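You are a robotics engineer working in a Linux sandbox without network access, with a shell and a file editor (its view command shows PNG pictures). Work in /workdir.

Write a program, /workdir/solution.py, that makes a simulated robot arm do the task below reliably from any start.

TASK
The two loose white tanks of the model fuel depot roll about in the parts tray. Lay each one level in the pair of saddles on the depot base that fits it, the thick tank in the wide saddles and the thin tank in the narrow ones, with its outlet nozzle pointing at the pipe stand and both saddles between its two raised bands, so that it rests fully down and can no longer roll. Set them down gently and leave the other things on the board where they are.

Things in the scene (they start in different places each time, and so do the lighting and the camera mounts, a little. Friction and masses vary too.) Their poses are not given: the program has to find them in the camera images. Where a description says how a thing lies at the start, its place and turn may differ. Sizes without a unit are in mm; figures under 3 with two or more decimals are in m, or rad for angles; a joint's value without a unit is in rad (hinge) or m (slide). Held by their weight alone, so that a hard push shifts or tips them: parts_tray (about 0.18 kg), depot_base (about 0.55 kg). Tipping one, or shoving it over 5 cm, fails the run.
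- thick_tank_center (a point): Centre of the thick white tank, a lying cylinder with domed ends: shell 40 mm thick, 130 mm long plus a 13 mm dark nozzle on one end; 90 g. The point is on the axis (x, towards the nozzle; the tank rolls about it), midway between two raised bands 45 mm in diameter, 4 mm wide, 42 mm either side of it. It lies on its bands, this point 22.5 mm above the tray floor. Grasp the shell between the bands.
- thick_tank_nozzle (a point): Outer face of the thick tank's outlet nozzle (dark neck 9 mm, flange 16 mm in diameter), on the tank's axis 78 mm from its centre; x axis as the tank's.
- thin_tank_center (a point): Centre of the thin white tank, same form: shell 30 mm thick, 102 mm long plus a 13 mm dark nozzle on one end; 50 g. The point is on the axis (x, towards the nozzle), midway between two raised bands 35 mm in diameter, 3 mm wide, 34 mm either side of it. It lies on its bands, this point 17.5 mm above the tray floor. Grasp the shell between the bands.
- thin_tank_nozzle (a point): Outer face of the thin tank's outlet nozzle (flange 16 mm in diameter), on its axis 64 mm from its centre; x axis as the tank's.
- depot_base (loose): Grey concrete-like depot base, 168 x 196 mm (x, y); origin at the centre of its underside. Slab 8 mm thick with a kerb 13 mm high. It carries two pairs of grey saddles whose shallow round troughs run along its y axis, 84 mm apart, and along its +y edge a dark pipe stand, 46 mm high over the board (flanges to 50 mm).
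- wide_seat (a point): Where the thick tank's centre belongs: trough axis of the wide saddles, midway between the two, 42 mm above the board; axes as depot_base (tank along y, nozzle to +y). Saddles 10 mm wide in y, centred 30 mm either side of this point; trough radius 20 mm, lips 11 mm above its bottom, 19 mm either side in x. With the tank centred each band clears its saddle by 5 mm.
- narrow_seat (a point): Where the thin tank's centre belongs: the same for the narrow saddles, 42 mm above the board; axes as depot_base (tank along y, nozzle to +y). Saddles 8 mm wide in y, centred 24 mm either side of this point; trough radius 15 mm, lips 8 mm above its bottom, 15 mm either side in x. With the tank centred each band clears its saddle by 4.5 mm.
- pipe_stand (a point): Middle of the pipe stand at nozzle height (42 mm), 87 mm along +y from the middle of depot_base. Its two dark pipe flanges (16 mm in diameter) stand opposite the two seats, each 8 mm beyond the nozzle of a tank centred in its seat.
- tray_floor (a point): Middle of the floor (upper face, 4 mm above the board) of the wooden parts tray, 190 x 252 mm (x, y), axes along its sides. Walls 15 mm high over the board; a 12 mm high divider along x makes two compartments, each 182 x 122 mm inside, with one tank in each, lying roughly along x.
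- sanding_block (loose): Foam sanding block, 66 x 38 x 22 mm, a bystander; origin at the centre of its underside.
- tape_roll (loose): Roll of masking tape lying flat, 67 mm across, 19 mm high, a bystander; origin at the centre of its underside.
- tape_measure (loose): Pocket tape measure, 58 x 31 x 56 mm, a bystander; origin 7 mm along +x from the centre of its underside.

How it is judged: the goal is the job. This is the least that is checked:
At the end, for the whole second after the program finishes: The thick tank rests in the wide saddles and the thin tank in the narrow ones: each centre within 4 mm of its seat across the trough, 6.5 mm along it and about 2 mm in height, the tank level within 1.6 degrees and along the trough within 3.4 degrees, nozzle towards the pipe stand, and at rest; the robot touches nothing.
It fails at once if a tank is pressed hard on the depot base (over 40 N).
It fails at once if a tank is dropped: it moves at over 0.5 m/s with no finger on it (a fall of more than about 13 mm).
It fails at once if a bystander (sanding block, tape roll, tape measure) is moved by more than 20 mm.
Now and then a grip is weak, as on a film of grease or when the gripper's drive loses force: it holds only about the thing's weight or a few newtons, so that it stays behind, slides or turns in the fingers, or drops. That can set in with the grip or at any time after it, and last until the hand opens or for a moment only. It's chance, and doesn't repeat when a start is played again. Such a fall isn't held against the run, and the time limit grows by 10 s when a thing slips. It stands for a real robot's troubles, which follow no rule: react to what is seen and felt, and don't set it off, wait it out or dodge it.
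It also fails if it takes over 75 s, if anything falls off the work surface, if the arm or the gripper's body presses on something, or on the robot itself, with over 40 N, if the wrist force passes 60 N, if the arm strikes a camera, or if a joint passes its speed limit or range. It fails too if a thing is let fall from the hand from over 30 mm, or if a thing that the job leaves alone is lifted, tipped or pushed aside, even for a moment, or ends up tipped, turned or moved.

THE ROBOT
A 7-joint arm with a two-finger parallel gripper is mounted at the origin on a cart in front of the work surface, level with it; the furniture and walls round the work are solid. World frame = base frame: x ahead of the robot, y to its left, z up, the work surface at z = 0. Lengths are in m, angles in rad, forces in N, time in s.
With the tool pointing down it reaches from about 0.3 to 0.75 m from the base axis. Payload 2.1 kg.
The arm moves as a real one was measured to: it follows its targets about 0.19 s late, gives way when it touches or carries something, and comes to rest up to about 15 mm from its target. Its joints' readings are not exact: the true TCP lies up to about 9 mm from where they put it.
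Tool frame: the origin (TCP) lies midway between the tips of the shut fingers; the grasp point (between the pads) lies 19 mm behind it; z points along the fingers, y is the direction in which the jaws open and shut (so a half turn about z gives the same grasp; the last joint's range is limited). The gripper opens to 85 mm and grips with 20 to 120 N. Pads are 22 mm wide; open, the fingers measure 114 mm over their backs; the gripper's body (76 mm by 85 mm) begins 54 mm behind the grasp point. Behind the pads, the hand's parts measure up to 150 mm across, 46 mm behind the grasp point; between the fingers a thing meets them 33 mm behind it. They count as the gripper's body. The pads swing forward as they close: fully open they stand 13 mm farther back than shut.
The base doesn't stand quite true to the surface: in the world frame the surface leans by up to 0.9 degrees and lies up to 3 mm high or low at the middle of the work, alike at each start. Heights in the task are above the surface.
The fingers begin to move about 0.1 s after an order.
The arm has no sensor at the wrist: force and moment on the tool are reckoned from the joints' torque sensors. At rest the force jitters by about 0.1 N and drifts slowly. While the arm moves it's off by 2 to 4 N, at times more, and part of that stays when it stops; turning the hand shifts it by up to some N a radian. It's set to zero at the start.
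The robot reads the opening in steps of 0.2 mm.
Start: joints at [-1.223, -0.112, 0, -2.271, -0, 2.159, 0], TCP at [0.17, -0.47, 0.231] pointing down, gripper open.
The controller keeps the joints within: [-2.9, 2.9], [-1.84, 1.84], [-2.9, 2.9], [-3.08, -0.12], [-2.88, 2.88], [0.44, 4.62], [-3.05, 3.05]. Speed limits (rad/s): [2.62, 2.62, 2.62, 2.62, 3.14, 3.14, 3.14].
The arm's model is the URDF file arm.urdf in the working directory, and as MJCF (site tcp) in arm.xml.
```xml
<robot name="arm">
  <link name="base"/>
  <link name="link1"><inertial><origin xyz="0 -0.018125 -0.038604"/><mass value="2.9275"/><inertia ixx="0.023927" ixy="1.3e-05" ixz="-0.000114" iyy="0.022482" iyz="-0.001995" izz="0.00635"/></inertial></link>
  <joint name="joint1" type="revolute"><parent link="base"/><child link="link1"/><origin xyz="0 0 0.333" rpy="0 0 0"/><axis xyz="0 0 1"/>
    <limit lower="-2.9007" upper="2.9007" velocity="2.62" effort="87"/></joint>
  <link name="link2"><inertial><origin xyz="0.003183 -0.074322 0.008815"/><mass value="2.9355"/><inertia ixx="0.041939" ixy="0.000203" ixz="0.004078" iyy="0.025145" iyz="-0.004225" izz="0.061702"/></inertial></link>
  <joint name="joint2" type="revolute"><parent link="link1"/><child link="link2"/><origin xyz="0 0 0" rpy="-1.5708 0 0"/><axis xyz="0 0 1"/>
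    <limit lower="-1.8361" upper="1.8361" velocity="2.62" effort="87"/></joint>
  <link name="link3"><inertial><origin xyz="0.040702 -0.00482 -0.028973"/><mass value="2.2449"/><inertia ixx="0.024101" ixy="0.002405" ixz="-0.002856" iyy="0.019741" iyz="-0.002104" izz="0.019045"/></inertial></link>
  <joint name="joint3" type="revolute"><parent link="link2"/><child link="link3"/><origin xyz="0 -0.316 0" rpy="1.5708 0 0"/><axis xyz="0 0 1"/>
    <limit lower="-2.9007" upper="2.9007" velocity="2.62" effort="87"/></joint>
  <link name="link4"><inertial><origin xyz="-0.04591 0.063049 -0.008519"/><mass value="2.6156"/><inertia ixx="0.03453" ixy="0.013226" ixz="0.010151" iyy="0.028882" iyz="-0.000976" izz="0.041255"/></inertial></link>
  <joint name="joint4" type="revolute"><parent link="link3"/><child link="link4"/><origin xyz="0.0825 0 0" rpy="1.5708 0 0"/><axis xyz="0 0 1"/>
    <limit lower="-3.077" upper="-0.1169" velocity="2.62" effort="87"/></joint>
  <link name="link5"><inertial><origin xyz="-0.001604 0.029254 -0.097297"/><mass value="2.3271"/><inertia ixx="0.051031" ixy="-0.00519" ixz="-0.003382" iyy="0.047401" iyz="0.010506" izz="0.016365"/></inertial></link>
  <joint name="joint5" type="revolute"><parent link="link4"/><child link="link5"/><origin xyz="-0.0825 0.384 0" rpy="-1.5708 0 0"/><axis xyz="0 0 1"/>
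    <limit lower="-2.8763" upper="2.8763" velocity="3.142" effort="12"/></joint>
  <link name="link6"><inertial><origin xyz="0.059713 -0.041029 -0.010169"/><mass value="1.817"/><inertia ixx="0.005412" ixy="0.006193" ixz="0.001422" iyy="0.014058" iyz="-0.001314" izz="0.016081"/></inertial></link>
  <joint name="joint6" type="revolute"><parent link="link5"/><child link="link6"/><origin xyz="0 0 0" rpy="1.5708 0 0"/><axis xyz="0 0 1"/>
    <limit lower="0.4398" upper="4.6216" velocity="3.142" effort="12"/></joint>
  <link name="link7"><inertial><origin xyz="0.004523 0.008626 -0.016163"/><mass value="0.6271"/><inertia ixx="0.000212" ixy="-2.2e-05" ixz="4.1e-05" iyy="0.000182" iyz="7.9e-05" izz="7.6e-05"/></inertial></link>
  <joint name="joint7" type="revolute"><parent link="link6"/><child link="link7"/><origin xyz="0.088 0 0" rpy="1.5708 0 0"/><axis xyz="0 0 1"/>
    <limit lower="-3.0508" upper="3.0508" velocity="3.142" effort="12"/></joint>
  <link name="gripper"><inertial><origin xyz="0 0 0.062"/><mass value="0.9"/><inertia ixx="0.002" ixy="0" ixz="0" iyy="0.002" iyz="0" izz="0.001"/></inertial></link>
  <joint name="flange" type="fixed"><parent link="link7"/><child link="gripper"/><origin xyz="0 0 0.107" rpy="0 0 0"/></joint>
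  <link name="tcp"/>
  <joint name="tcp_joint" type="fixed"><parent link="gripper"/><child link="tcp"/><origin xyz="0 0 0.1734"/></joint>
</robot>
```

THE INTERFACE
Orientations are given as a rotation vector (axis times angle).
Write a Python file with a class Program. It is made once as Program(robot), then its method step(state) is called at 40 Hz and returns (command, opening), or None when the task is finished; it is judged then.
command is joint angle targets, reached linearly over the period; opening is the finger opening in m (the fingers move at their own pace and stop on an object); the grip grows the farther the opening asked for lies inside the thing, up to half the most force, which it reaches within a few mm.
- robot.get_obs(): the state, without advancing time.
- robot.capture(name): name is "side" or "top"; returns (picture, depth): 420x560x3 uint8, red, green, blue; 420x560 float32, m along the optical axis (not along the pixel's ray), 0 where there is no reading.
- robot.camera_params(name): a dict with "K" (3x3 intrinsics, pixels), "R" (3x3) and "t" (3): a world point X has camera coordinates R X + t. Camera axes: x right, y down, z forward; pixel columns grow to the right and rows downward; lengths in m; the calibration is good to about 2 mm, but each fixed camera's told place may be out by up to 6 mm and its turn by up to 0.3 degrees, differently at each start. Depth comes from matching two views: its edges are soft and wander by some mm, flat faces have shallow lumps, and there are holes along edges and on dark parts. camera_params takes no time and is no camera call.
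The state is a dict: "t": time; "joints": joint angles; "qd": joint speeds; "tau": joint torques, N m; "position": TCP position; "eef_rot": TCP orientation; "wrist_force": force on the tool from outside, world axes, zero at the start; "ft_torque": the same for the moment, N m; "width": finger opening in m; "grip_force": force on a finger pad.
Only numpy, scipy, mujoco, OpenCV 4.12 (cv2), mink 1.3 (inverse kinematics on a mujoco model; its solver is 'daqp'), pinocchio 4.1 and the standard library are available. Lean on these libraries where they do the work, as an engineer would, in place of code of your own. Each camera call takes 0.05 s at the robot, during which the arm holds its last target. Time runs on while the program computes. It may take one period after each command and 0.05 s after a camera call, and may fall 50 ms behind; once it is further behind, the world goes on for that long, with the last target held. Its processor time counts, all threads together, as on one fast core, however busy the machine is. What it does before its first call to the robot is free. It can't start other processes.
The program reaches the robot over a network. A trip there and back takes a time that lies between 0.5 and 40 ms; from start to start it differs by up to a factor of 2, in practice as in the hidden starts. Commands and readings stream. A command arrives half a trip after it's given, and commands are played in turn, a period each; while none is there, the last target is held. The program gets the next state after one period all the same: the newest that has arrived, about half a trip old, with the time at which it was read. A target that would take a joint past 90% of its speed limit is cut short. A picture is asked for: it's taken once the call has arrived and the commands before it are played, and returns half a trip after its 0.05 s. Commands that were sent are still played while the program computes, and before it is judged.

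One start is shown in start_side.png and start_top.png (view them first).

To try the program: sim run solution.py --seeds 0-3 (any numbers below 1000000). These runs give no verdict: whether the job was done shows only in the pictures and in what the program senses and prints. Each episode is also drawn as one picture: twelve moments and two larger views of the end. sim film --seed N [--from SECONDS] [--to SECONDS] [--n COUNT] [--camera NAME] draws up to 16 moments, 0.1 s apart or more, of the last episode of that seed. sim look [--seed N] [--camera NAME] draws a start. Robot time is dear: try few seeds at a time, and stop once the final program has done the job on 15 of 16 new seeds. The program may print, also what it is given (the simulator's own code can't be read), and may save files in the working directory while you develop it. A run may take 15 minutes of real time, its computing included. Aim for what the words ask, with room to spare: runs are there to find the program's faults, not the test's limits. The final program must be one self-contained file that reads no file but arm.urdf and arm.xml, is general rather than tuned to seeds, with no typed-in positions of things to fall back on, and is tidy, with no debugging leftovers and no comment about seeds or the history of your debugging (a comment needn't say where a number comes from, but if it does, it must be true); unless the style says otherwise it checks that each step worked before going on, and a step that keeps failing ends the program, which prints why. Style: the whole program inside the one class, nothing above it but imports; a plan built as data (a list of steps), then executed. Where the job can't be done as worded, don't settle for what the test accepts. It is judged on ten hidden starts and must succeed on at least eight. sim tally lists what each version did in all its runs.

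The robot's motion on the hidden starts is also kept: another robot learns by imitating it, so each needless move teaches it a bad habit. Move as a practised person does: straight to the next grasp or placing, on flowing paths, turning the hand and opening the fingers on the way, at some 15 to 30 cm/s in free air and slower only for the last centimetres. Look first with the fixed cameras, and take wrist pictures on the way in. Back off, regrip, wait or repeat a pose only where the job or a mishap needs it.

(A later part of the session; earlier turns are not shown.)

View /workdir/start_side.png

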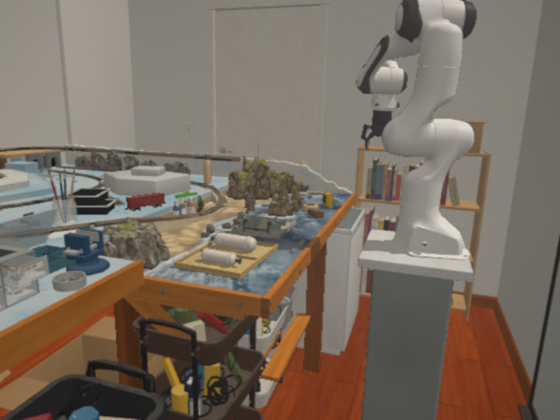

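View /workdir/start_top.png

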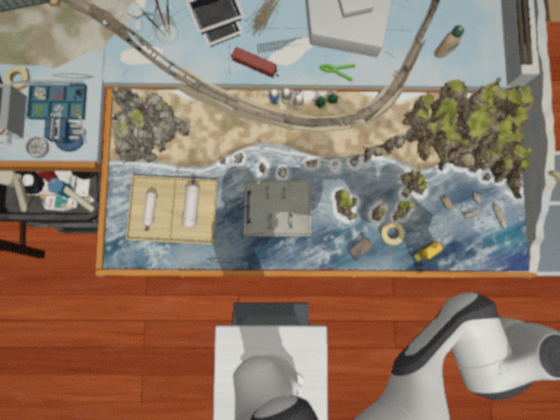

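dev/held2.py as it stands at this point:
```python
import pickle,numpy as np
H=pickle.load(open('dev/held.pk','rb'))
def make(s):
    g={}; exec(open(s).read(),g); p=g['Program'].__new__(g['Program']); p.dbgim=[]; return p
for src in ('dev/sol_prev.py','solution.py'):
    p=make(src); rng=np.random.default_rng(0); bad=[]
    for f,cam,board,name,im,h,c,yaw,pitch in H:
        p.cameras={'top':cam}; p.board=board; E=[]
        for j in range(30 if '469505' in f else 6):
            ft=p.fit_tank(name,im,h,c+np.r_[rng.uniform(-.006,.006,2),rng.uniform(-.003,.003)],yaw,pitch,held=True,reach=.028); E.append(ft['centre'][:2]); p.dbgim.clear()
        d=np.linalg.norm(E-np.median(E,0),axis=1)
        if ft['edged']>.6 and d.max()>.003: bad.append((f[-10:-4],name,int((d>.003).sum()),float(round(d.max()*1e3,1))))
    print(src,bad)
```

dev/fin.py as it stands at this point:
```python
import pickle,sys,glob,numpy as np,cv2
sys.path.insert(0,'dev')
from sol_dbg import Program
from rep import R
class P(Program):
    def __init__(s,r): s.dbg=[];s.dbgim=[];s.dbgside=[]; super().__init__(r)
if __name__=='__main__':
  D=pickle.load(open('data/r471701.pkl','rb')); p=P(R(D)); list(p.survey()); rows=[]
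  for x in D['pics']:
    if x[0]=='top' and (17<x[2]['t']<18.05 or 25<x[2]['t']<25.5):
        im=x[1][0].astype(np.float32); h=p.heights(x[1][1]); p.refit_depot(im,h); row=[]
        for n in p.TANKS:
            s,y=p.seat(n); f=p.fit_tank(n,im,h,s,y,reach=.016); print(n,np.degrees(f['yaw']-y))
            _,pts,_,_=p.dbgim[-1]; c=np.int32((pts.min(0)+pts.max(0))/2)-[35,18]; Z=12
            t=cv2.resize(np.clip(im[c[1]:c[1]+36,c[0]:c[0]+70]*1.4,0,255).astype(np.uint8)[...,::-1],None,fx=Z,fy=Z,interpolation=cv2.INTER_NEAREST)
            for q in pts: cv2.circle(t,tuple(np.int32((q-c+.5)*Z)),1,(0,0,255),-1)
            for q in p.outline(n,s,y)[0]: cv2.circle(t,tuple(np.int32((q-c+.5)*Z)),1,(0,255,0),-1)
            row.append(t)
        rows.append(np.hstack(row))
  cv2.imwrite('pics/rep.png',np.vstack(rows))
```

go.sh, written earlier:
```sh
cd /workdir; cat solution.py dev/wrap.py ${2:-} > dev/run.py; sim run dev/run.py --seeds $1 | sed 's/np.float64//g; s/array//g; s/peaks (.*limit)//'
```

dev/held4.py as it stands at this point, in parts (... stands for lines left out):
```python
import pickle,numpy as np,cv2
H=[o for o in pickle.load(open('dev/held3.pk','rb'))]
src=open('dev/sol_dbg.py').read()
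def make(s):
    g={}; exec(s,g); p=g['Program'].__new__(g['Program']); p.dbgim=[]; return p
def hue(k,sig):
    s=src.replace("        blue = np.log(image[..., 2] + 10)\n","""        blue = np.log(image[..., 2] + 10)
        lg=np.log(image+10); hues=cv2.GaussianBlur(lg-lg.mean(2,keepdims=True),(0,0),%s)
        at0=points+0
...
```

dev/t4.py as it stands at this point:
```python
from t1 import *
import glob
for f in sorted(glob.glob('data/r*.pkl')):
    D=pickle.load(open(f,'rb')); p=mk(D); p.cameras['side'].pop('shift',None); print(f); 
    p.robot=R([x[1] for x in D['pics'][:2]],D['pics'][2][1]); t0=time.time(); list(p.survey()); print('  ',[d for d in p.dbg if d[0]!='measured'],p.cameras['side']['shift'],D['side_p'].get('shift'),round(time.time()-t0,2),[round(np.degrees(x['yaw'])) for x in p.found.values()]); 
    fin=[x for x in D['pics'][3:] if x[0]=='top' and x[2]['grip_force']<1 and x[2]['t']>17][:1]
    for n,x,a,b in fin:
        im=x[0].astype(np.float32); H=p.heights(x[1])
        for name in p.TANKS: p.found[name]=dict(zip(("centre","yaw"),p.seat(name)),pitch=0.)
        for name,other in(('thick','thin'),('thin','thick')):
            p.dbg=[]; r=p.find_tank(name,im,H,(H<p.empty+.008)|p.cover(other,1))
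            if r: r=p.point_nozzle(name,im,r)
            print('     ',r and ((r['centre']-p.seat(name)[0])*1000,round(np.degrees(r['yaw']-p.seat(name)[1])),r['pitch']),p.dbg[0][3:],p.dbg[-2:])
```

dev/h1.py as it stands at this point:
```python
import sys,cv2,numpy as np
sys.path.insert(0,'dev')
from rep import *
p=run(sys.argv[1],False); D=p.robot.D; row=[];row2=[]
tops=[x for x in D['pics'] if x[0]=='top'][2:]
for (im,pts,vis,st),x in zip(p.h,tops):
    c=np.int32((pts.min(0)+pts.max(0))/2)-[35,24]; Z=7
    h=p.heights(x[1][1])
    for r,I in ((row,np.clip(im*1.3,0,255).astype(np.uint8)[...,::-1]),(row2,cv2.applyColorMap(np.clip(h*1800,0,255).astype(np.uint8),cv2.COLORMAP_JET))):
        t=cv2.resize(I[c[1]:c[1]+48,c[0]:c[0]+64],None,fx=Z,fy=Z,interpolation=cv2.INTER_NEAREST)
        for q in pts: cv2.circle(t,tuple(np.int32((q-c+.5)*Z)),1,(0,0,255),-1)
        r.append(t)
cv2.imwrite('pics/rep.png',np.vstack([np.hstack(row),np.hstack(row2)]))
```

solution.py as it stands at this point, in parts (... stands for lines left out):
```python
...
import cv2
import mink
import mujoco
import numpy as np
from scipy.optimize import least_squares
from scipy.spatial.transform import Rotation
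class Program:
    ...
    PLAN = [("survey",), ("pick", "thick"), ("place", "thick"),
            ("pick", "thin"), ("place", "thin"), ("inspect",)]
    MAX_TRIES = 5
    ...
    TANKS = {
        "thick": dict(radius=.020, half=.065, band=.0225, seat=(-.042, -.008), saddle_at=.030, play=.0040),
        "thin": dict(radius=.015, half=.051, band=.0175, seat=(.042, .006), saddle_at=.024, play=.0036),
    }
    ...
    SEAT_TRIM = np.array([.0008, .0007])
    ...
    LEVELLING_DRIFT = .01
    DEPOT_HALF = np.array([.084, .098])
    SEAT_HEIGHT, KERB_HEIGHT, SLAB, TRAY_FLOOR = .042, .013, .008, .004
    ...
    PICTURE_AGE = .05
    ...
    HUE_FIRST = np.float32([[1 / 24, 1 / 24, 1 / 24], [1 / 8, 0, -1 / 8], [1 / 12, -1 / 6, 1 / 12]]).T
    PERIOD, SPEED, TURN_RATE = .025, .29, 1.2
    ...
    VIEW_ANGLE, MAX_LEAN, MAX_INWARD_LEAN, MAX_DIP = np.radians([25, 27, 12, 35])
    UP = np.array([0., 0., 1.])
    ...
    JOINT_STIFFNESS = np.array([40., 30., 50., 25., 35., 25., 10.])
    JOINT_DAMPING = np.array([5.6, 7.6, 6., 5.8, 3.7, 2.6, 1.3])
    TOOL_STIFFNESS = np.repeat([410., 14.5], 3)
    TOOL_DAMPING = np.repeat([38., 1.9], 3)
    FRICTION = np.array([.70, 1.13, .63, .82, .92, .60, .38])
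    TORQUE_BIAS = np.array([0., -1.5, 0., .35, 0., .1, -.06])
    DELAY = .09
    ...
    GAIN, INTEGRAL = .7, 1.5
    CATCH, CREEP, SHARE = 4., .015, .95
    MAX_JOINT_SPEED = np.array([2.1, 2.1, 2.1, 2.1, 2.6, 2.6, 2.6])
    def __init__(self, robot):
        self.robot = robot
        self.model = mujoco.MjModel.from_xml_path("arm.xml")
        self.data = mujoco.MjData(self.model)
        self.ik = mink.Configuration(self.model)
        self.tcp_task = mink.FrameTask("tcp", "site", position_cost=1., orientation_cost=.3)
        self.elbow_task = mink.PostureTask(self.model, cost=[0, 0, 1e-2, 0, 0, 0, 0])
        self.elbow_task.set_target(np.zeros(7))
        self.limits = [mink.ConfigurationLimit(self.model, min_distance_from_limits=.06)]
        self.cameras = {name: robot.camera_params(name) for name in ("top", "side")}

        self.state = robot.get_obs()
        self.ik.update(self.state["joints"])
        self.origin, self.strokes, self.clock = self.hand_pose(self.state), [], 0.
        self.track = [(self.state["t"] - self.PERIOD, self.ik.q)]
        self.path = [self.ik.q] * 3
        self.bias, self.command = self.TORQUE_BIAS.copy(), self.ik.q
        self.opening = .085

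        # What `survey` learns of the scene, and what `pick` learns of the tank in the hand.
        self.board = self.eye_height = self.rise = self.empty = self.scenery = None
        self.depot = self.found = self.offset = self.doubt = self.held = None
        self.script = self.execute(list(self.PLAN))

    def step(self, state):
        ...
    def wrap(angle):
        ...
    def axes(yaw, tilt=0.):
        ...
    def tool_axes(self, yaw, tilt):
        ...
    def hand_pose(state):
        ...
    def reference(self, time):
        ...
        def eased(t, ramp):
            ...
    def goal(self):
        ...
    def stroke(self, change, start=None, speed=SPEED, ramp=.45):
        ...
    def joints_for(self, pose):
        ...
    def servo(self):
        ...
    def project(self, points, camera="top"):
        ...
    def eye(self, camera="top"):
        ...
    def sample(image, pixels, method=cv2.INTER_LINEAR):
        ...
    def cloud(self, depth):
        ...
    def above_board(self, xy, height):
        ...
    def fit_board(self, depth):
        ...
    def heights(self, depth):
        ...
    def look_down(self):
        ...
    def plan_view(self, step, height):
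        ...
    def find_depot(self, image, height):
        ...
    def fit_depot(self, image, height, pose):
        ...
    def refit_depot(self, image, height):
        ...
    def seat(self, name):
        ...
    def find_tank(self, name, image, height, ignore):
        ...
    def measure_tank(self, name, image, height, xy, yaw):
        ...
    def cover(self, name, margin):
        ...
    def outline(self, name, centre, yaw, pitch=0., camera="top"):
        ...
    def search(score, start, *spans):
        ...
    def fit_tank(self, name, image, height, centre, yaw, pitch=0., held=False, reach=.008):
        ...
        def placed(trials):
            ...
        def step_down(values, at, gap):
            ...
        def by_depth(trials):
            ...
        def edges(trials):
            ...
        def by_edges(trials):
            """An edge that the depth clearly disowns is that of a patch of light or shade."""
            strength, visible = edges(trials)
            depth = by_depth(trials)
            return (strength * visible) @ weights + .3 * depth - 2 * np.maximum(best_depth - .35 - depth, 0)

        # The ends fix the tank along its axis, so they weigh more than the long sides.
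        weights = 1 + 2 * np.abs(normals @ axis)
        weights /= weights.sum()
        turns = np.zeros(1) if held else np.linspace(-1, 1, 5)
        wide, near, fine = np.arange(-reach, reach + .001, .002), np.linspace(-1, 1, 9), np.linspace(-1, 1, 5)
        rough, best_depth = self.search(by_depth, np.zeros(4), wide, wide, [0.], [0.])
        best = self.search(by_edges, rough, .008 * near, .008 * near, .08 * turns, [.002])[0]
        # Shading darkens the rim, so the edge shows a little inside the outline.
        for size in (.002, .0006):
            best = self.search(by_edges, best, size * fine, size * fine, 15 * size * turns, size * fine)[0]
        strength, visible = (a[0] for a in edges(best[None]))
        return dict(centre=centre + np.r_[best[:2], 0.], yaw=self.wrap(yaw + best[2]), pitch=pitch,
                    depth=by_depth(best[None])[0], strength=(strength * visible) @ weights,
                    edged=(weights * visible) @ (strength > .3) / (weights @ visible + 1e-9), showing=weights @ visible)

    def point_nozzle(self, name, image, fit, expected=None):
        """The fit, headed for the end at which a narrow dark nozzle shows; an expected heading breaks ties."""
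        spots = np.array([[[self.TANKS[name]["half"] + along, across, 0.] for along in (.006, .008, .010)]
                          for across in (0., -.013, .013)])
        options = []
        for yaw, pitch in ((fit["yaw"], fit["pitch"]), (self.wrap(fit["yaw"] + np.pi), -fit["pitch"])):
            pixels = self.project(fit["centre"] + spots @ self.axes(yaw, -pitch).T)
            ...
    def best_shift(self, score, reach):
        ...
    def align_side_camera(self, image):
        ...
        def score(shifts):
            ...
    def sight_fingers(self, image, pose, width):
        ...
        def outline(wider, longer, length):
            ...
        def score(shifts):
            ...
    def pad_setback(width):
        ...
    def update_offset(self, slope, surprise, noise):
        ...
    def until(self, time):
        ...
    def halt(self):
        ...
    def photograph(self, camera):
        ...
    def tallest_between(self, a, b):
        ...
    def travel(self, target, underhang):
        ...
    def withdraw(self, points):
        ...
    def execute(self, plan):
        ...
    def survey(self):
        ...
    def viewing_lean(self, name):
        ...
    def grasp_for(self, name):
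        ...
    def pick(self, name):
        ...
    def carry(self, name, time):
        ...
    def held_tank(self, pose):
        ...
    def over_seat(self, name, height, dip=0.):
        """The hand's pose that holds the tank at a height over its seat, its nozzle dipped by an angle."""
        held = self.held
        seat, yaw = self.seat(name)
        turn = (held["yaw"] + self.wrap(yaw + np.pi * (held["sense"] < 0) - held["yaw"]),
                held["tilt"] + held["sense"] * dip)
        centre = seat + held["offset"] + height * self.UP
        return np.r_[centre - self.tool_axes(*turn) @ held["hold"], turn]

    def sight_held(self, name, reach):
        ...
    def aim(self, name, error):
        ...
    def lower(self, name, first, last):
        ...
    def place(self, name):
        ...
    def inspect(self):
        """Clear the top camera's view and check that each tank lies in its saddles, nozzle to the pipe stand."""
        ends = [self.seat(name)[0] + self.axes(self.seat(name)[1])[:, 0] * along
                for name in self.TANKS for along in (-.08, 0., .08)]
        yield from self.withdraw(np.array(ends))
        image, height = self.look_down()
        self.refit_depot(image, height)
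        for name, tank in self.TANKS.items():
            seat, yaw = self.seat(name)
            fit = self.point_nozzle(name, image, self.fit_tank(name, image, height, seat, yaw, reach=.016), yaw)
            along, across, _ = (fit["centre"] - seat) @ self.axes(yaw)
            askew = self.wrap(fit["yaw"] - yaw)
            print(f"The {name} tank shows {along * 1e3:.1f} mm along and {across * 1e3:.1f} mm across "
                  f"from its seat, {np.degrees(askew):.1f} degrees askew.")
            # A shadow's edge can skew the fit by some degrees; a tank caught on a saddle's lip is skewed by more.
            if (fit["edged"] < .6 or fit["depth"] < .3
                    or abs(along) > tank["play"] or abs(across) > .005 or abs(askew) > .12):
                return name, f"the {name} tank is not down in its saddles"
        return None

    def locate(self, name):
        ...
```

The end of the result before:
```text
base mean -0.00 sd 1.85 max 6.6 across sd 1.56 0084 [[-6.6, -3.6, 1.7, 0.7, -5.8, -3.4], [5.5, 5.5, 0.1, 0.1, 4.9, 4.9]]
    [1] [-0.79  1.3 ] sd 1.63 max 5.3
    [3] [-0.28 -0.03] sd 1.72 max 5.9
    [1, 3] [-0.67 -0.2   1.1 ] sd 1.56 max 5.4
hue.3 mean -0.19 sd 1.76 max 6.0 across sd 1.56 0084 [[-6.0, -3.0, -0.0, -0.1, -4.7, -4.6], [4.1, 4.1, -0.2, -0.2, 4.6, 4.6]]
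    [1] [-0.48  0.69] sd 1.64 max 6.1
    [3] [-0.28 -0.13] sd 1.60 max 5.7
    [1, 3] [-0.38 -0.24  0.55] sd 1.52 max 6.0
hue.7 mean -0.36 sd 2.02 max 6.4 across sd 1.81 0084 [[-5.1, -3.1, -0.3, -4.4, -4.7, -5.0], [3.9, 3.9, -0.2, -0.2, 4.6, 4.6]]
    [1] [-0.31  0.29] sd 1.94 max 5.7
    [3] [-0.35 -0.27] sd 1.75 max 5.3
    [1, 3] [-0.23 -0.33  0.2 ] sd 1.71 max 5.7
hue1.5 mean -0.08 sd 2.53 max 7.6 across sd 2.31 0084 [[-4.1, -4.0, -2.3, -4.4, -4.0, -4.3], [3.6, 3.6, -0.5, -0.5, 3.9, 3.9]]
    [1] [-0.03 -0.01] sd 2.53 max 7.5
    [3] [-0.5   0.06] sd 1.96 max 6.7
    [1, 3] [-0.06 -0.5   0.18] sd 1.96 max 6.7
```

```bash
cd /workdir && python - <<'E'
for f in ('solution.py','dev/sol_dbg.py'):
    s=open(f).read()
    def rep(a,b):
        global s
        assert s.count(a)==1,a
        s=s.replace(a,b)
    rep('''        strength, visible = (a[0] for a in edges(best[None]))
''','''        strength, visible = (a[0] for a in edges(best[None]))
        agreement = by_depth(best[None])[0]
        if held:
            # The tail's inset varies less than that of the sides, and with one end in view the depth earns a share.
            best[:2] += frame[:2, 0] * (.67 * (best[3] - .0016) + .2 * (rough - best)[:2] @ frame[:2, 0])
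''')
    rep("depth=by_depth(best[None])[0], strength","depth=agreement, strength")
    rep('''        self.opening = .085
''','''        self.opening = .085
        self.allowance = dict.fromkeys(self.TANKS, 0.)
''')
    rep('''        centre = seat + held["offset"] + height * self.UP
''','''        centre = seat + held["offset"] + self.axes(yaw) @ [self.allowance[name], 0., height]
''')
    rep('''                return name, f"the {name} tank is not down in its saddles"
''','''                # A near miss along the trough comes from the light and would recur: allow for it next time.
                self.allowance[name] -= along / 2 * (tank["play"] < abs(along) < .009)
                return name, f"the {name} tank is not down in its saddles"
''')
    open(f,'w').write(s)
E
python - <<'E'
s=open('/workdir/dev/held4.py').read()
s=s[:s.index("def hue")]+"V={'base':src}\n"+s[s.index("keep=None"):]+"""
P=np.array([o['pitch'] for o in H])[keep]; print('dip',K[P<-.05,0].round(1),K[P<-.05,0].mean(),'level',K[P>-.05,0].mean())
"""
import os; os.chdir('/workdir'); exec(s)
E
python dev/held2.py | tail -1; awk 'length>120' solution.py; md5sum solution.py;  sim run solution.py --seeds 123,111 | sed 's/peaks (.*limit)//'
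```

```text
base mean 0.02 sd 1.55 max 5.1 across sd 1.56 0084 [[-4.8, -2.0, 2.8, 1.7, -3.7, -2.1], [5.5, 5.5, 0.1, 0.1, 4.9, 4.9]]
    [1] [-0.01  0.04] sd 1.55 max 5.1
    [3] [0.   0.02] sd 1.55 max 5.1
    [1, 3] [-0.01  0.    0.04] sd 1.55 max 5.1
dip [-0.6 -1.6  0.6 -0.3 -0.3  0.2  0.4 -5.1  0.2  1.6 -0.5  0.  -2.1] -0.5733881049237467 level 0.12012529093467264
solution.py []
2207a20847dfc69bd2b6ab067d69a818  solution.py
seed 123: ran (26.27 s, 1.1 s of it while the program computed)
  : {'wrist_N': 4.18, 'joint_speed': 0.64}
  printed:
    The thick tank shows 2.6 mm along and 0.7 mm across from its seat, -1.1 degrees askew.
    The thin tank shows 4.1 mm along and -0.5 mm across from its seat, 0.0 degrees askew.
    17.5 s, inspect: the thin tank is not down in its saddles
    The thick tank shows 2.6 mm along and 0.3 mm across from its seat, -1.1 degrees askew.
    The thin tank shows 1.1 mm along and -0.6 mm across from its seat, 0.6 degrees askew.
    Both tanks lie in their saddles.
seed 111: ran (19.59 s, 0.83 s of it while the program computed)
  : {'wrist_N': 4.73, 'joint_speed': 0.43}
  printed:
    The thick tank shows 0.4 mm along and -1.0 mm across from its seat, -1.9 degrees askew.
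    The thin tank shows -2.0 mm along and -0.2 mm across from its seat, -4.1 degrees askew.
    Both tanks lie in their saddles.
seed 111 drawn, picture: /workdir/pics/film_68_111.png
seed 123 drawn, picture: /workdir/pics/film_68_123.png
2 run
```

```bash
cd /workdir && sim run solution.py --seeds 130-137 | sed 's/peaks (.*limit)//' | grep -v drawn
```

```text
seed 130: ran (19.22 s, 0.76 s of it while the program computed)
  : {'wrist_N': 5.29, 'joint_speed': 0.46}
  printed:
    The thick tank shows 1.3 mm along and 0.2 mm across from its seat, 0.3 degrees askew.
    The thin tank shows 1.1 mm along and -0.5 mm across from its seat, 0.3 degrees askew.
    Both tanks lie in their saddles.
seed 131: ran (20.17 s, 0.78 s of it while the program computed)
  : {'wrist_N': 6.13, 'joint_speed': 0.66}
  printed:
    The thick tank shows 2.7 mm along and 0.1 mm across from its seat, -0.9 degrees askew.
    The thin tank shows -0.4 mm along and -1.4 mm across from its seat, -0.3 degrees askew.
    Both tanks lie in their saddles.
seed 132: ran (19.82 s, 0.71 s of it while the program computed)
  : {'wrist_N': 4.92, 'joint_speed': 0.64}
  printed:
    The thick tank shows -0.2 mm along and 1.4 mm across from its seat, -0.3 degrees askew.
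    The thin tank shows 2.4 mm along and 0.4 mm across from its seat, 0.5 degrees askew.
    Both tanks lie in their saddles.
seed 133: ran (18.84 s, 0.66 s of it while the program computed)
  : {'wrist_N': 4.22, 'joint_speed': 0.64}
  printed:
    The thick tank shows 1.0 mm along and 0.5 mm across from its seat, -0.3 degrees askew.
    The thin tank shows 1.7 mm along and 0.2 mm across from its seat, 0.5 degrees askew.
    Both tanks lie in their saddles.
seed 134: ran (18.25 s, 0.82 s of it while the program computed)
  : {'wrist_N': 4.13, 'joint_speed': 0.29}
  printed:
    The thick tank shows 0.0 mm along and 0.3 mm across from its seat, 0.3 degrees askew.
    The thin tank shows 1.6 mm along and 0.6 mm across from its seat, 1.7 degrees askew.
    Both tanks lie in their saddles.
seed 135: ran (20.48 s, 0.85 s of it while the program computed)
  : {'wrist_N': 3.95, 'joint_speed': 0.35}
  printed:
    The thick tank shows -1.5 mm along and -2.1 mm across from its seat, -2.3 degrees askew.
    The thin tank shows 0.5 mm along and -0.8 mm across from its seat, -1.2 degrees askew.
    Both tanks lie in their saddles.
seed 136: ran (19.97 s, 0.88 s of it while the program computed)
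  : {'wrist_N': 3.74, 'joint_speed': 0.67}
  printed:
    The thick tank shows 0.7 mm along and 0.0 mm across from its seat, 0.3 degrees askew.
    The thin tank shows 1.7 mm along and -0.2 mm across from its seat, -0.6 degrees askew.
    Both tanks lie in their saddles.
seed 137: ran (19.98 s, 0.82 s of it while the program computed)
  : {'wrist_N': 3.48, 'joint_speed': 0.52}
  printed:
    The thick tank shows 0.7 mm along and 0.2 mm across from its seat, 0.0 degrees askew.
    The thin tank shows 3.4 mm along and -0.0 mm across from its seat, -1.4 degrees askew.
    Both tanks lie in their saddles.
8 run
```

```bash
cd /workdir && sim run solution.py --seeds 138-145 | sed 's/peaks (.*limit)//' | grep -v drawn
```

```text
seed 138: ran (19.2 s, 0.74 s of it while the program computed)
  : {'wrist_N': 4.66, 'joint_speed': 0.68}
  printed:
    The thick tank shows 1.0 mm along and 1.3 mm across from its seat, 0.5 degrees askew.
    The thin tank shows 2.0 mm along and 0.3 mm across from its seat, 0.0 degrees askew.
    Both tanks lie in their saddles.
seed 139: ran (23.76 s, 1.17 s of it while the program computed)
  : {'wrist_N': 4.69, 'joint_speed': 0.63}
  printed:
    5.0 s, place thick: the tank slipped out of the fingers
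    The thick tank shows 1.9 mm along and 0.6 mm across from its seat, 0.3 degrees askew.
    The thin tank shows 0.3 mm along and 0.3 mm across from its seat, -0.5 degrees askew.
    Both tanks lie in their saddles.
seed 140: ran (47.52 s, 1.91 s of it while the program computed)
  : {'wrist_N': 5.69, 'joint_speed': 0.67}
  printed:
    The thick tank shows 0.7 mm along and -4.4 mm across from its seat, -0.5 degrees askew.
    The thin tank shows 4.0 mm along and -6.0 mm across from its seat, 0.3 degrees askew.
    17.9 s, inspect: the thin tank is not down in its saddles
    The thick tank shows 0.7 mm along and -4.8 mm across from its seat, -0.8 degrees askew.
    The thin tank shows -1.7 mm along and -5.6 mm across from its seat, 0.5 degrees askew.
    25.1 s, inspect: the thin tank is not down in its saddles
    The thick tank shows 0.8 mm along and -3.5 mm across from its seat, -0.9 degrees askew.
    The thin tank shows -1.1 mm along and -5.9 mm across from its seat, 0.3 degrees askew.
    32.2 s, inspect: the thin tank is not down in its saddles
    The thick tank shows 1.1 mm along and -3.5 mm across from its seat, -0.3 degrees askew.
    The thin tank shows -1.0 mm along and -5.2 mm across from its seat, 0.0 degrees askew.
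    39.0 s, inspect: the thin tank is not down in its saddles
    The thick tank shows 1.0 mm along and -4.4 mm across from its seat, -1.1 degrees askew.
    The thin tank shows -1.5 mm along and -6.6 mm across from its seat, -0.3 degrees askew.
    46.2 s, inspect: the thin tank is not down in its saddles
    Giving up: this keeps failing.
seed 141: ran (19.34 s, 0.78 s of it while the program computed)
  : {'wrist_N': 4.19, 'joint_speed': 0.39}
  printed:
    The thick tank shows -0.7 mm along and -3.8 mm across from its seat, 0.3 degrees askew.
    The thin tank shows 0.5 mm along and -2.7 mm across from its seat, 1.1 degrees askew.
    Both tanks lie in their saddles.
seed 142: ran (19.57 s, 0.73 s of it while the program computed)
  : {'wrist_N': 4.66, 'joint_speed': 0.35}
  printed:
    The thick tank shows -0.0 mm along and -0.3 mm across from its seat, -0.3 degrees askew.
    The thin tank shows 0.7 mm along and -0.6 mm across from its seat, 0.5 degrees askew.
    Both tanks lie in their saddles.
seed 143: ran (18.65 s, 0.73 s of it while the program computed)
  : {'wrist_N': 4.12, 'joint_speed': 0.64}
  printed:
    The thick tank shows 1.4 mm along and -0.3 mm across from its seat, -0.3 degrees askew.
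    The thin tank shows -0.3 mm along and -0.0 mm across from its seat, -0.3 degrees askew.
    Both tanks lie in their saddles.
seed 144: ran (20.37 s, 0.87 s of it while the program computed)
  : {'wrist_N': 5.75, 'joint_speed': 0.48}
  printed:
    The thick tank shows -1.0 mm along and 0.3 mm across from its seat, 0.3 degrees askew.
    The thin tank shows -0.3 mm along and -0.3 mm across from its seat, -1.2 degrees askew.
    Both tanks lie in their saddles.
seed 145: ran (19.17 s, 0.83 s of it while the program computed)
  : {'wrist_N': 4.18, 'joint_speed': 0.61}
  printed:
    The thick tank shows -0.1 mm along and 1.0 mm across from its seat, -1.1 degrees askew.
    The thin tank shows -1.9 mm along and 0.8 mm across from its seat, -1.1 degrees askew.
    Both tanks lie in their saddles.
8 run
```

```bash
cd /workdir && ls -t pics | head -9; sim film --seed 140 --from 17.6 --to 17.9 --n 1 --camera top
```

```text
film_84_145.png
film_84_144.png
film_84_143.png
film_84_142.png
film_84_141.png
film_84_140.png
film_84_139.png
film_84_138.png
film_76_137.png
picture: /workdir/pics/part_0_140.png
```

View /workdir/pics/part_0_140.png

View /workdir/pics/film_84_140.png

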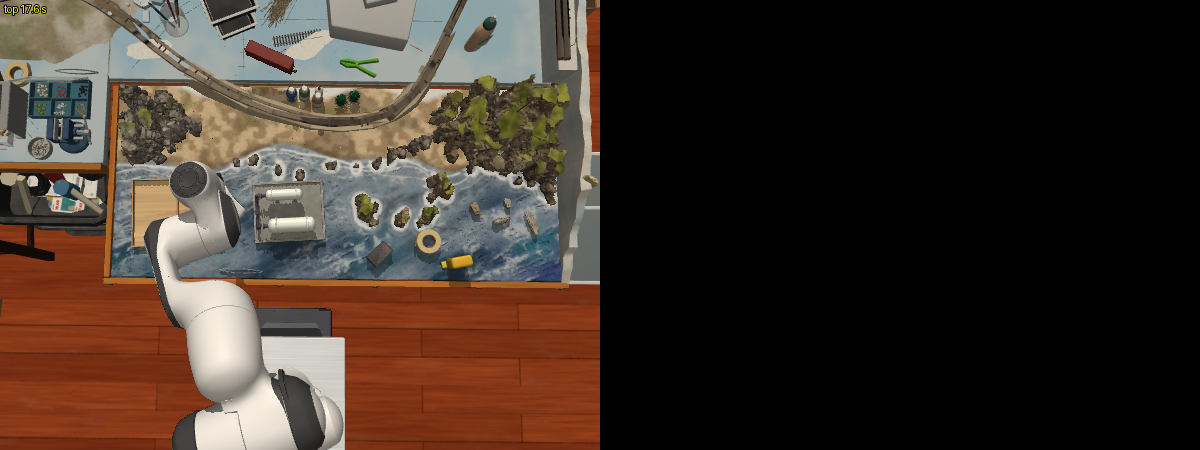

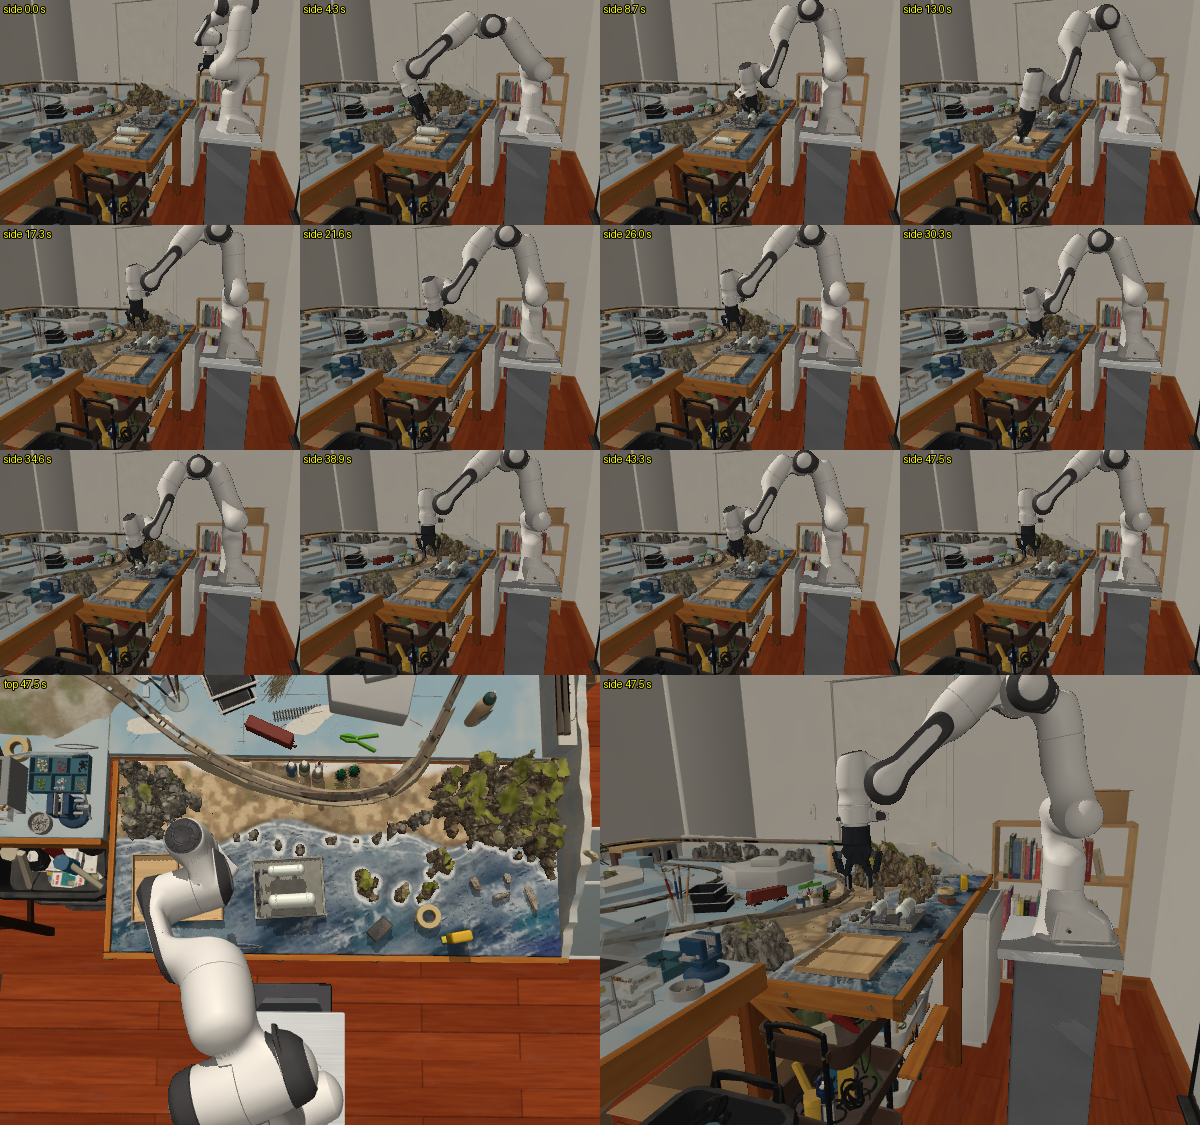

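```bash
cd /workdir && sed -i 's/abs(across) > .005/abs(across) > .009/' dev/sol_dbg.py && SRC=dev/sol_dbg.py bash dev/go.sh 140 | grep -v "0.0 ('measured" && cat > dev/fin3.py <<'E'
import pickle,sys,glob,os,numpy as np,cv2
sys.path.insert(0,'dev')
from fin import P,R
D=pickle.load(open(max(glob.glob('data/r*.pkl'),key=os.path.getmtime),'rb')); p=P(R(D)); list(p.survey())
x=[x for x in D['pics'] if x[0]=='top'][-1]; im=x[1][0].astype(np.float32); h=p.heights(x[1][1]); p.refit_depot(im,h)
c=np.int32(p.project(p.above_board(p.depot[:2],.03)))-[45,38]; Z=12
t=cv2.resize(np.clip(im[c[1]:c[1]+76,c[0]:c[0]+90]*1.2,0,255).astype(np.uint8)[...,::-1],None,fx=Z,fy=Z,interpolation=cv2.INTER_NEAREST)
for n in p.TANKS:
    s,y=p.seat(n); p.fit_tank(n,im,h,s,y,reach=.016)
    for q in p.dbgim[-1][1][::2]: cv2.circle(t,tuple(np.int32((q-c+.5)*Z)),1,(0,0,255),-1)
    for q in p.outline(n,s,y)[0][::2]: cv2.circle(t,tuple(np.int32((q-c+.5)*Z)),1,(0,255,0),-1)
    for d in (.013,.021): cv2.circle(t,tuple(np.int32((p.project(s+p.axes(y)[:,0]*(p.TANKS[n]['half']+d))-c+.5)*Z)),3,(0,255,255),-1)
cv2.imwrite('pics/rep.png',t)
E
python dev/fin3.py
```

View /workdir/pics/rep.png

```text
seed 140: ran (19.37 s, 0.93 s of it while the program computed)
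  : {'wrist_N': 3.5, 'joint_speed': 0.67}
  printed:
    4.3 ('fingers', ([ 0.4, -0.4]), 0.95)
    7.9 ('held', ([-2.1,  7.2,  0. ]), 'seat', ([ 8.2,  2.6, 42.1]), (1.0), (0.6), (1.0), 'raised', 1)
    8.3 ('held', ([-1.4,  1.6,  0. ]), 'seat', ([ 2.5,  1.5, 27.4]), (1.0), (0.7), (1.0), 'raised', 5)
    9.0 ('touch', (5.5), (2.6), 'noise', (2.6))
    11.6 ('fingers', ([ 0.8, -0.2]), 0.97)
    15.0 ('held', ([2.7, 0.9, 0. ]), 'seat', ([ 0.4, -2.5, 46.9]), (1.0), (0.65), (1.0), 'raised', 5)
    16.1 ('touch', (5.6), (2.6), 'noise', (1.2))
    Both tanks lie in their saddles.
    17.9 ('depot moved', ([ 0.3, -0.1, -0.5])) ('nozzle', ([ 0.3 , -0.19])) ('thick', 'along 1.0 across -4.4 yaw -0.3 edged 1.00 depth 0.87') ('nozzle', ([ 0.36, -0.18])) ('thin', 'along 2.6 across -5.9 yaw 0.9 edged 1.00 depth 0.68')
    id 454942 offset [ 3.4 -1.5  6.9] depot [0.494 0.002 0.064]
seed 140 drawn, picture: /workdir/pics/film_85_140.png
1 run
```

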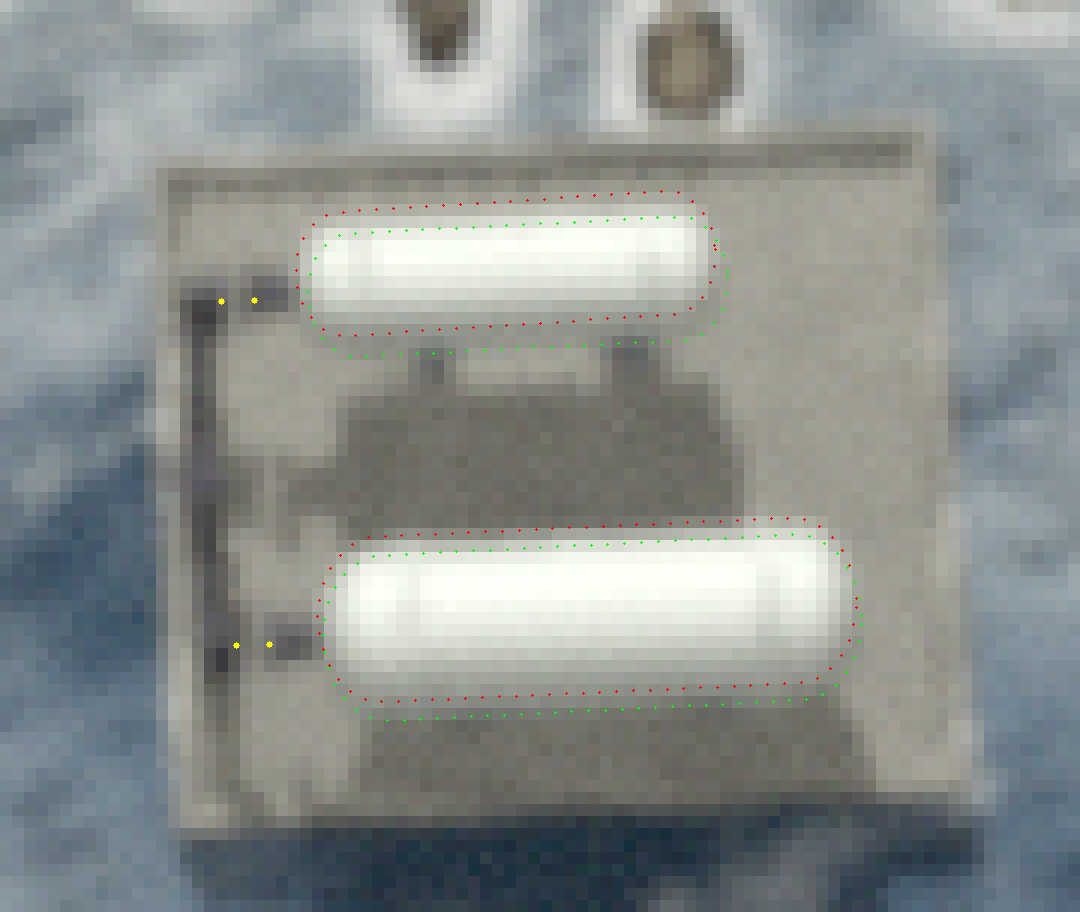

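```bash
cd /workdir && python - <<'E'
s=open('solution.py').read()
a="            # A shadow's edge can skew the fit by some degrees; a tank caught on a saddle's lip is skewed by more.\n"
assert a in s and s.count("abs(across) > .005")==1
s=s.replace(a,"""            # Slanting light can shift the fit sideways by 6 mm or skew it by 5 degrees. The troughs centre
            # a tank, so one that is really off in these ways is caught on a lip, and off by more.
""").replace("abs(across) > .005","abs(across) > .009")
open('solution.py','w').write(s)
import cv2,glob,numpy as np
T=[]
for n in range(130,146):
    f=[x for x in glob.glob(f'pics/film_*_{n}.png') if '_85_' not in x][0]; im=cv2.imread(f)[675:,:600]
    t=cv2.resize(im[150:310,110:510],None,fx=1.2,fy=1.2,interpolation=cv2.INTER_CUBIC); cv2.putText(t,str(n),(4,18),0,.6,(0,255,255),2); T.append(t)
cv2.imwrite('pics/ends.png',np.vstack([np.hstack(T[i:i+4]) for i in range(0,16,4)]))
E
sim run solution.py --seeds 140 | sed 's/peaks (.*limit)//'; sim film --seed 139 --from 4.0 --to 9.5 --n 12; sim tally | tail -12; grep -n -i "dbg\|seed" solution.py; awk 'length>120' solution.py; grep -n '#' solution.py
```

View /workdir/pics/ends.png

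```text
seed 140: ran (19.51 s, 0.82 s of it while the program computed)
  : {'wrist_N': 3.51, 'joint_speed': 0.67}
  printed:
    The thick tank shows 0.8 mm along and -3.8 mm across from its seat, -0.5 degrees askew.
    The thin tank shows 2.9 mm along and -5.6 mm across from its seat, 0.5 degrees askew.
    Both tanks lie in their saddles.
seed 140 drawn, picture: /workdir/pics/film_86_140.png
1 run
picture: /workdir/pics/part_1_139.png
version 10, dev/run.py: 1 runs, on seeds 3; peak wrist force 10 N, highest fall 1 mm, largest shift of a thing to be left alone 0 mm
version 11, solution.py: 4 runs, on seeds 100-103; peak wrist force 6 N, highest fall 0 mm, largest shift of a thing to be left alone 0 mm
version 12, dev/run.py: 2 runs, on seeds 100,102; peak wrist force 6 N, highest fall 0 mm, largest shift of a thing to be left alone 0 mm
version 13, solution.py: 6 runs, on seeds 104-109; peak wrist force 6 N, highest fall 0 mm, largest shift of a thing to be left alone 0 mm
version 14, solution.py: 6 runs, on seeds 106,110-114; peak wrist force 6 N, highest fall 0 mm, largest shift of a thing to be left alone 0 mm
version 15, dev/run.py: 1 runs, on seeds 111; peak wrist force 6 N, highest fall 0 mm, largest shift of a thing to be left alone 0 mm
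version 16, dev/run.py: 1 runs, on seeds 106; peak wrist force 4 N, highest fall 0 mm, largest shift of a thing to be left alone 0 mm
version 17, solution.py: 6 runs, on seeds 120-125; peak wrist force 6 N, highest fall 0 mm, largest shift of a thing to be left alone 0 mm
version 18, dev/run.py: 1 runs, on seeds 123; peak wrist force 8 N, highest fall 0 mm, largest shift of a thing to be left alone 0 mm
version 19, solution.py: 18 runs, on seeds 111,123,130-145; peak wrist force 6 N, highest fall 0 mm, largest shift of a thing to be left alone 0 mm
version 20, dev/run.py: 1 runs, on seeds 140; peak wrist force 4 N, highest fall 1 mm, largest shift of a thing to be left alone 0 mm
version 21, solution.py as it stands: 1 runs, on seeds 140; peak wrist force 4 N, highest fall 0 mm, largest shift of a thing to be left alone 0 mm
22:    # Shell radius and half length, band radius, the seat in the depot's own frame, the saddles'
23:    # distance from it, and how far off centre along the trough a seated tank may appear.
28:    # How far off its seat a centred tank appears on average: shading shifts the edges in the picture.
30:    # How far a tank seen nozzle down ends up towards its tail once levelled, on average, per radian.
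35:    # How long before the reading that follows it a picture was taken.
37:    # Colour coordinates in which a change of hue counts for more than one of brightness.
41:    # The angle between hand and line of sight that shows a held tank's tail, and the limits on leaning for it.
45:    # The arm's servo, as identified from logged motion.
54:    # The tracking controller: feedback gains, and the shape and share of its friction compensation.
79:        # What `survey` learns of the scene, and what `pick` learns of the tank in the hand.
90:    # ------------------------------------------------------------------ motion
171:    # ------------------------------------------------------------------ pictures
224:    # ------------------------------------------------------------------ finding the depot
296:    # ------------------------------------------------------------------ finding the tanks
418:        # The ends fix the tank along its axis, so they weigh more than the long sides.
425:        # Shading darkens the rim, so the edge shows a little inside the outline.
431:            # The tail's inset varies less than that of the sides, and with one end in view the depth earns a share.
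450:    # ------------------------------------------------------------------ the side camera
483:        # The camera sees the narrow black back of the near finger and the black pad of the far one.
524:    # ------------------------------------------------------------------ moves shared by the steps
579:            # The forearm bulges to its left behind the wrist.
590:    # ------------------------------------------------------------------ the steps
635:        # The board lies within a few mm of z = 0, wherever the camera's errors put it.
658:            # Leaning far towards the base would line the hand up with the forearm; far out is beyond reach.
671:        # As deep as leaves the pads' lowest corner clear of the floor, and the palm of the tank.
715:        # Lifting a tank off the depot may shift the depot, which then has to be measured again.
730:        # The second half of a stroke, which slows from the present speed to rest.
781:        # Where the grip leans too little to show the tail, the tank arrives nozzle down and levels out.
798:                # An error in the offset shows directly, and again through where the tank was gripped.
852:            # Slanting light can shift the fit sideways by 6 mm or skew it by 5 degrees. The troughs centre
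853:            # a tank, so one that is really off in these ways is caught on a lip, and off by more.
856:                # A near miss along the trough comes from the light and would recur: allow for it next time.
```

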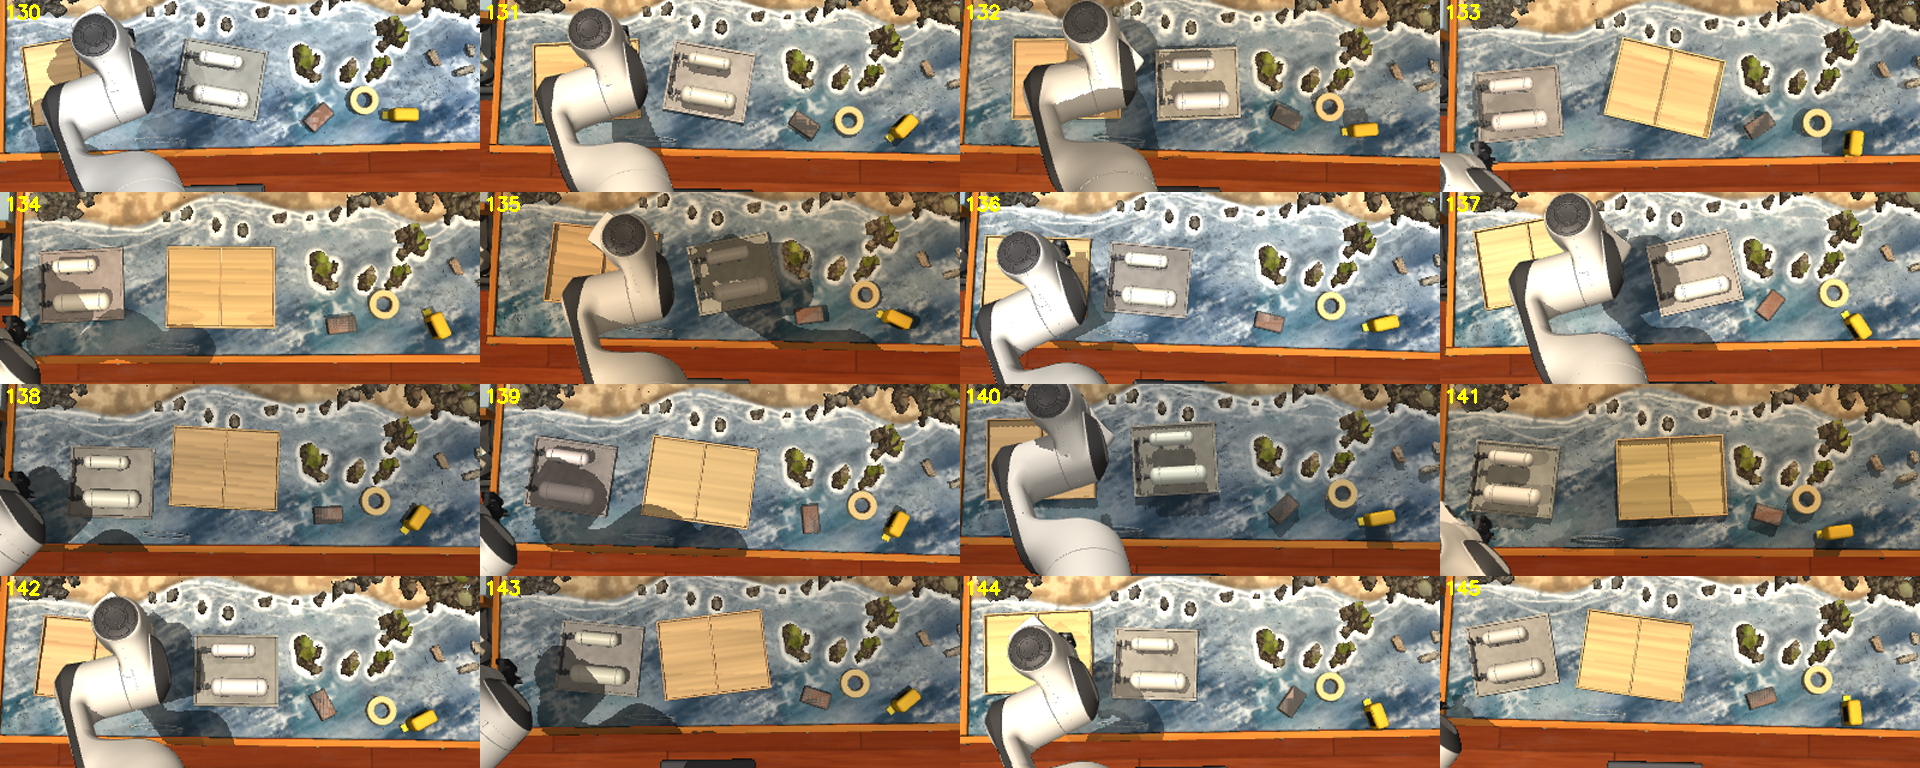

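View /workdir/pics/part_1_139.png

```bash
cd /workdir && sim tally | head -14; sed -n 1,20p solution.py
```

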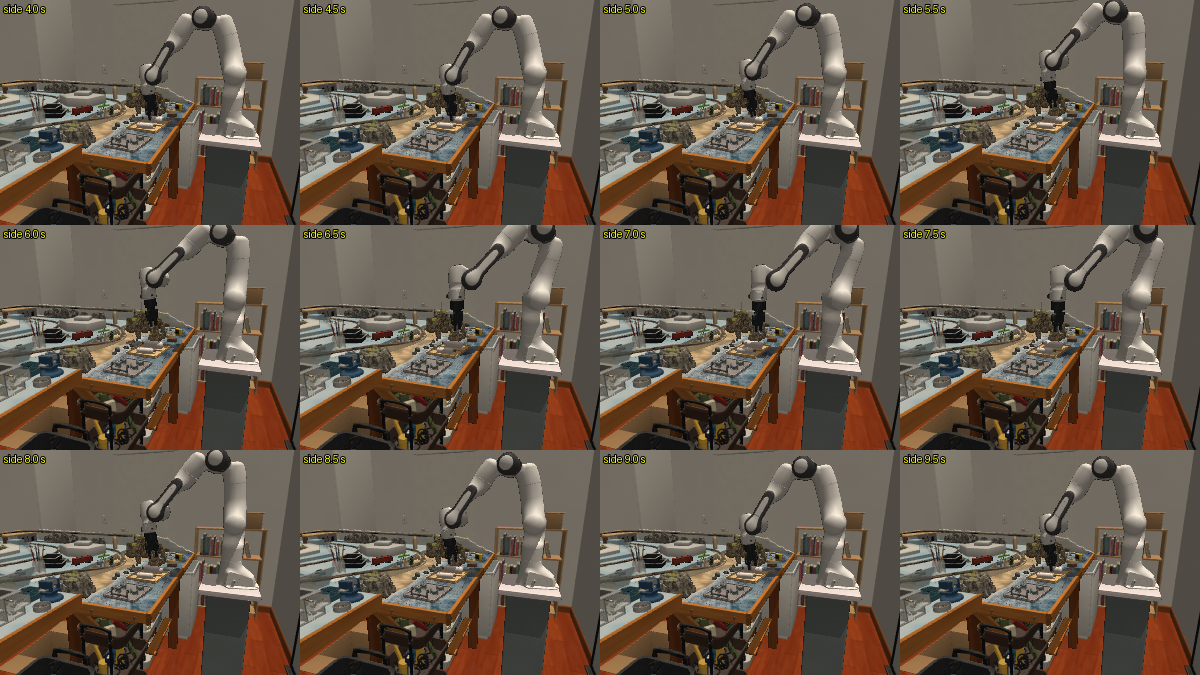

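```text
versions 1-9: 38 runs
version 10, dev/run.py: 1 runs, on seeds 3; peak wrist force 10 N, highest fall 1 mm, largest shift of a thing to be left alone 0 mm
version 11, solution.py: 4 runs, on seeds 100-103; peak wrist force 6 N, highest fall 0 mm, largest shift of a thing to be left alone 0 mm
version 12, dev/run.py: 2 runs, on seeds 100,102; peak wrist force 6 N, highest fall 0 mm, largest shift of a thing to be left alone 0 mm
version 13, solution.py: 6 runs, on seeds 104-109; peak wrist force 6 N, highest fall 0 mm, largest shift of a thing to be left alone 0 mm
version 14, solution.py: 6 runs, on seeds 106,110-114; peak wrist force 6 N, highest fall 0 mm, largest shift of a thing to be left alone 0 mm
version 15, dev/run.py: 1 runs, on seeds 111; peak wrist force 6 N, highest fall 0 mm, largest shift of a thing to be left alone 0 mm
version 16, dev/run.py: 1 runs, on seeds 106; peak wrist force 4 N, highest fall 0 mm, largest shift of a thing to be left alone 0 mm
version 17, solution.py: 6 runs, on seeds 120-125; peak wrist force 6 N, highest fall 0 mm, largest shift of a thing to be left alone 0 mm
version 18, dev/run.py: 1 runs, on seeds 123; peak wrist force 8 N, highest fall 0 mm, largest shift of a thing to be left alone 0 mm
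version 19, solution.py: 18 runs, on seeds 111,123,130-145; peak wrist force 6 N, highest fall 0 mm, largest shift of a thing to be left alone 0 mm
version 20, dev/run.py: 1 runs, on seeds 140; peak wrist force 4 N, highest fall 1 mm, largest shift of a thing to be left alone 0 mm
version 21, solution.py as it stands: 1 runs, on seeds 140; peak wrist force 4 N, highest fall 0 mm, largest shift of a thing to be left alone 0 mm
"""Lay the two tanks of the model fuel depot in their saddles."""
import cv2
import mink
import mujoco
import numpy as np
from scipy.optimize import least_squares
from scipy.spatial.transform import Rotation


class Program:
    """Things are located in the frame of the top camera ("seen" points). `offset` takes a seen
    point to the arm's readings; it is refined from pictures on the way to each grasp and seat.

    A hand pose is [x, y, z, yaw, tilt]: the TCP, the heading of the tool's x axis, and the
    hand's lean about its jaw axis. Motion is a sum of overlapping smooth strokes in these five.
    """

    PLAN = [("survey",), ("pick", "thick"), ("place", "thick"),
            ("pick", "thin"), ("place", "thin"), ("inspect",)]
    MAX_TRIES = 5
```

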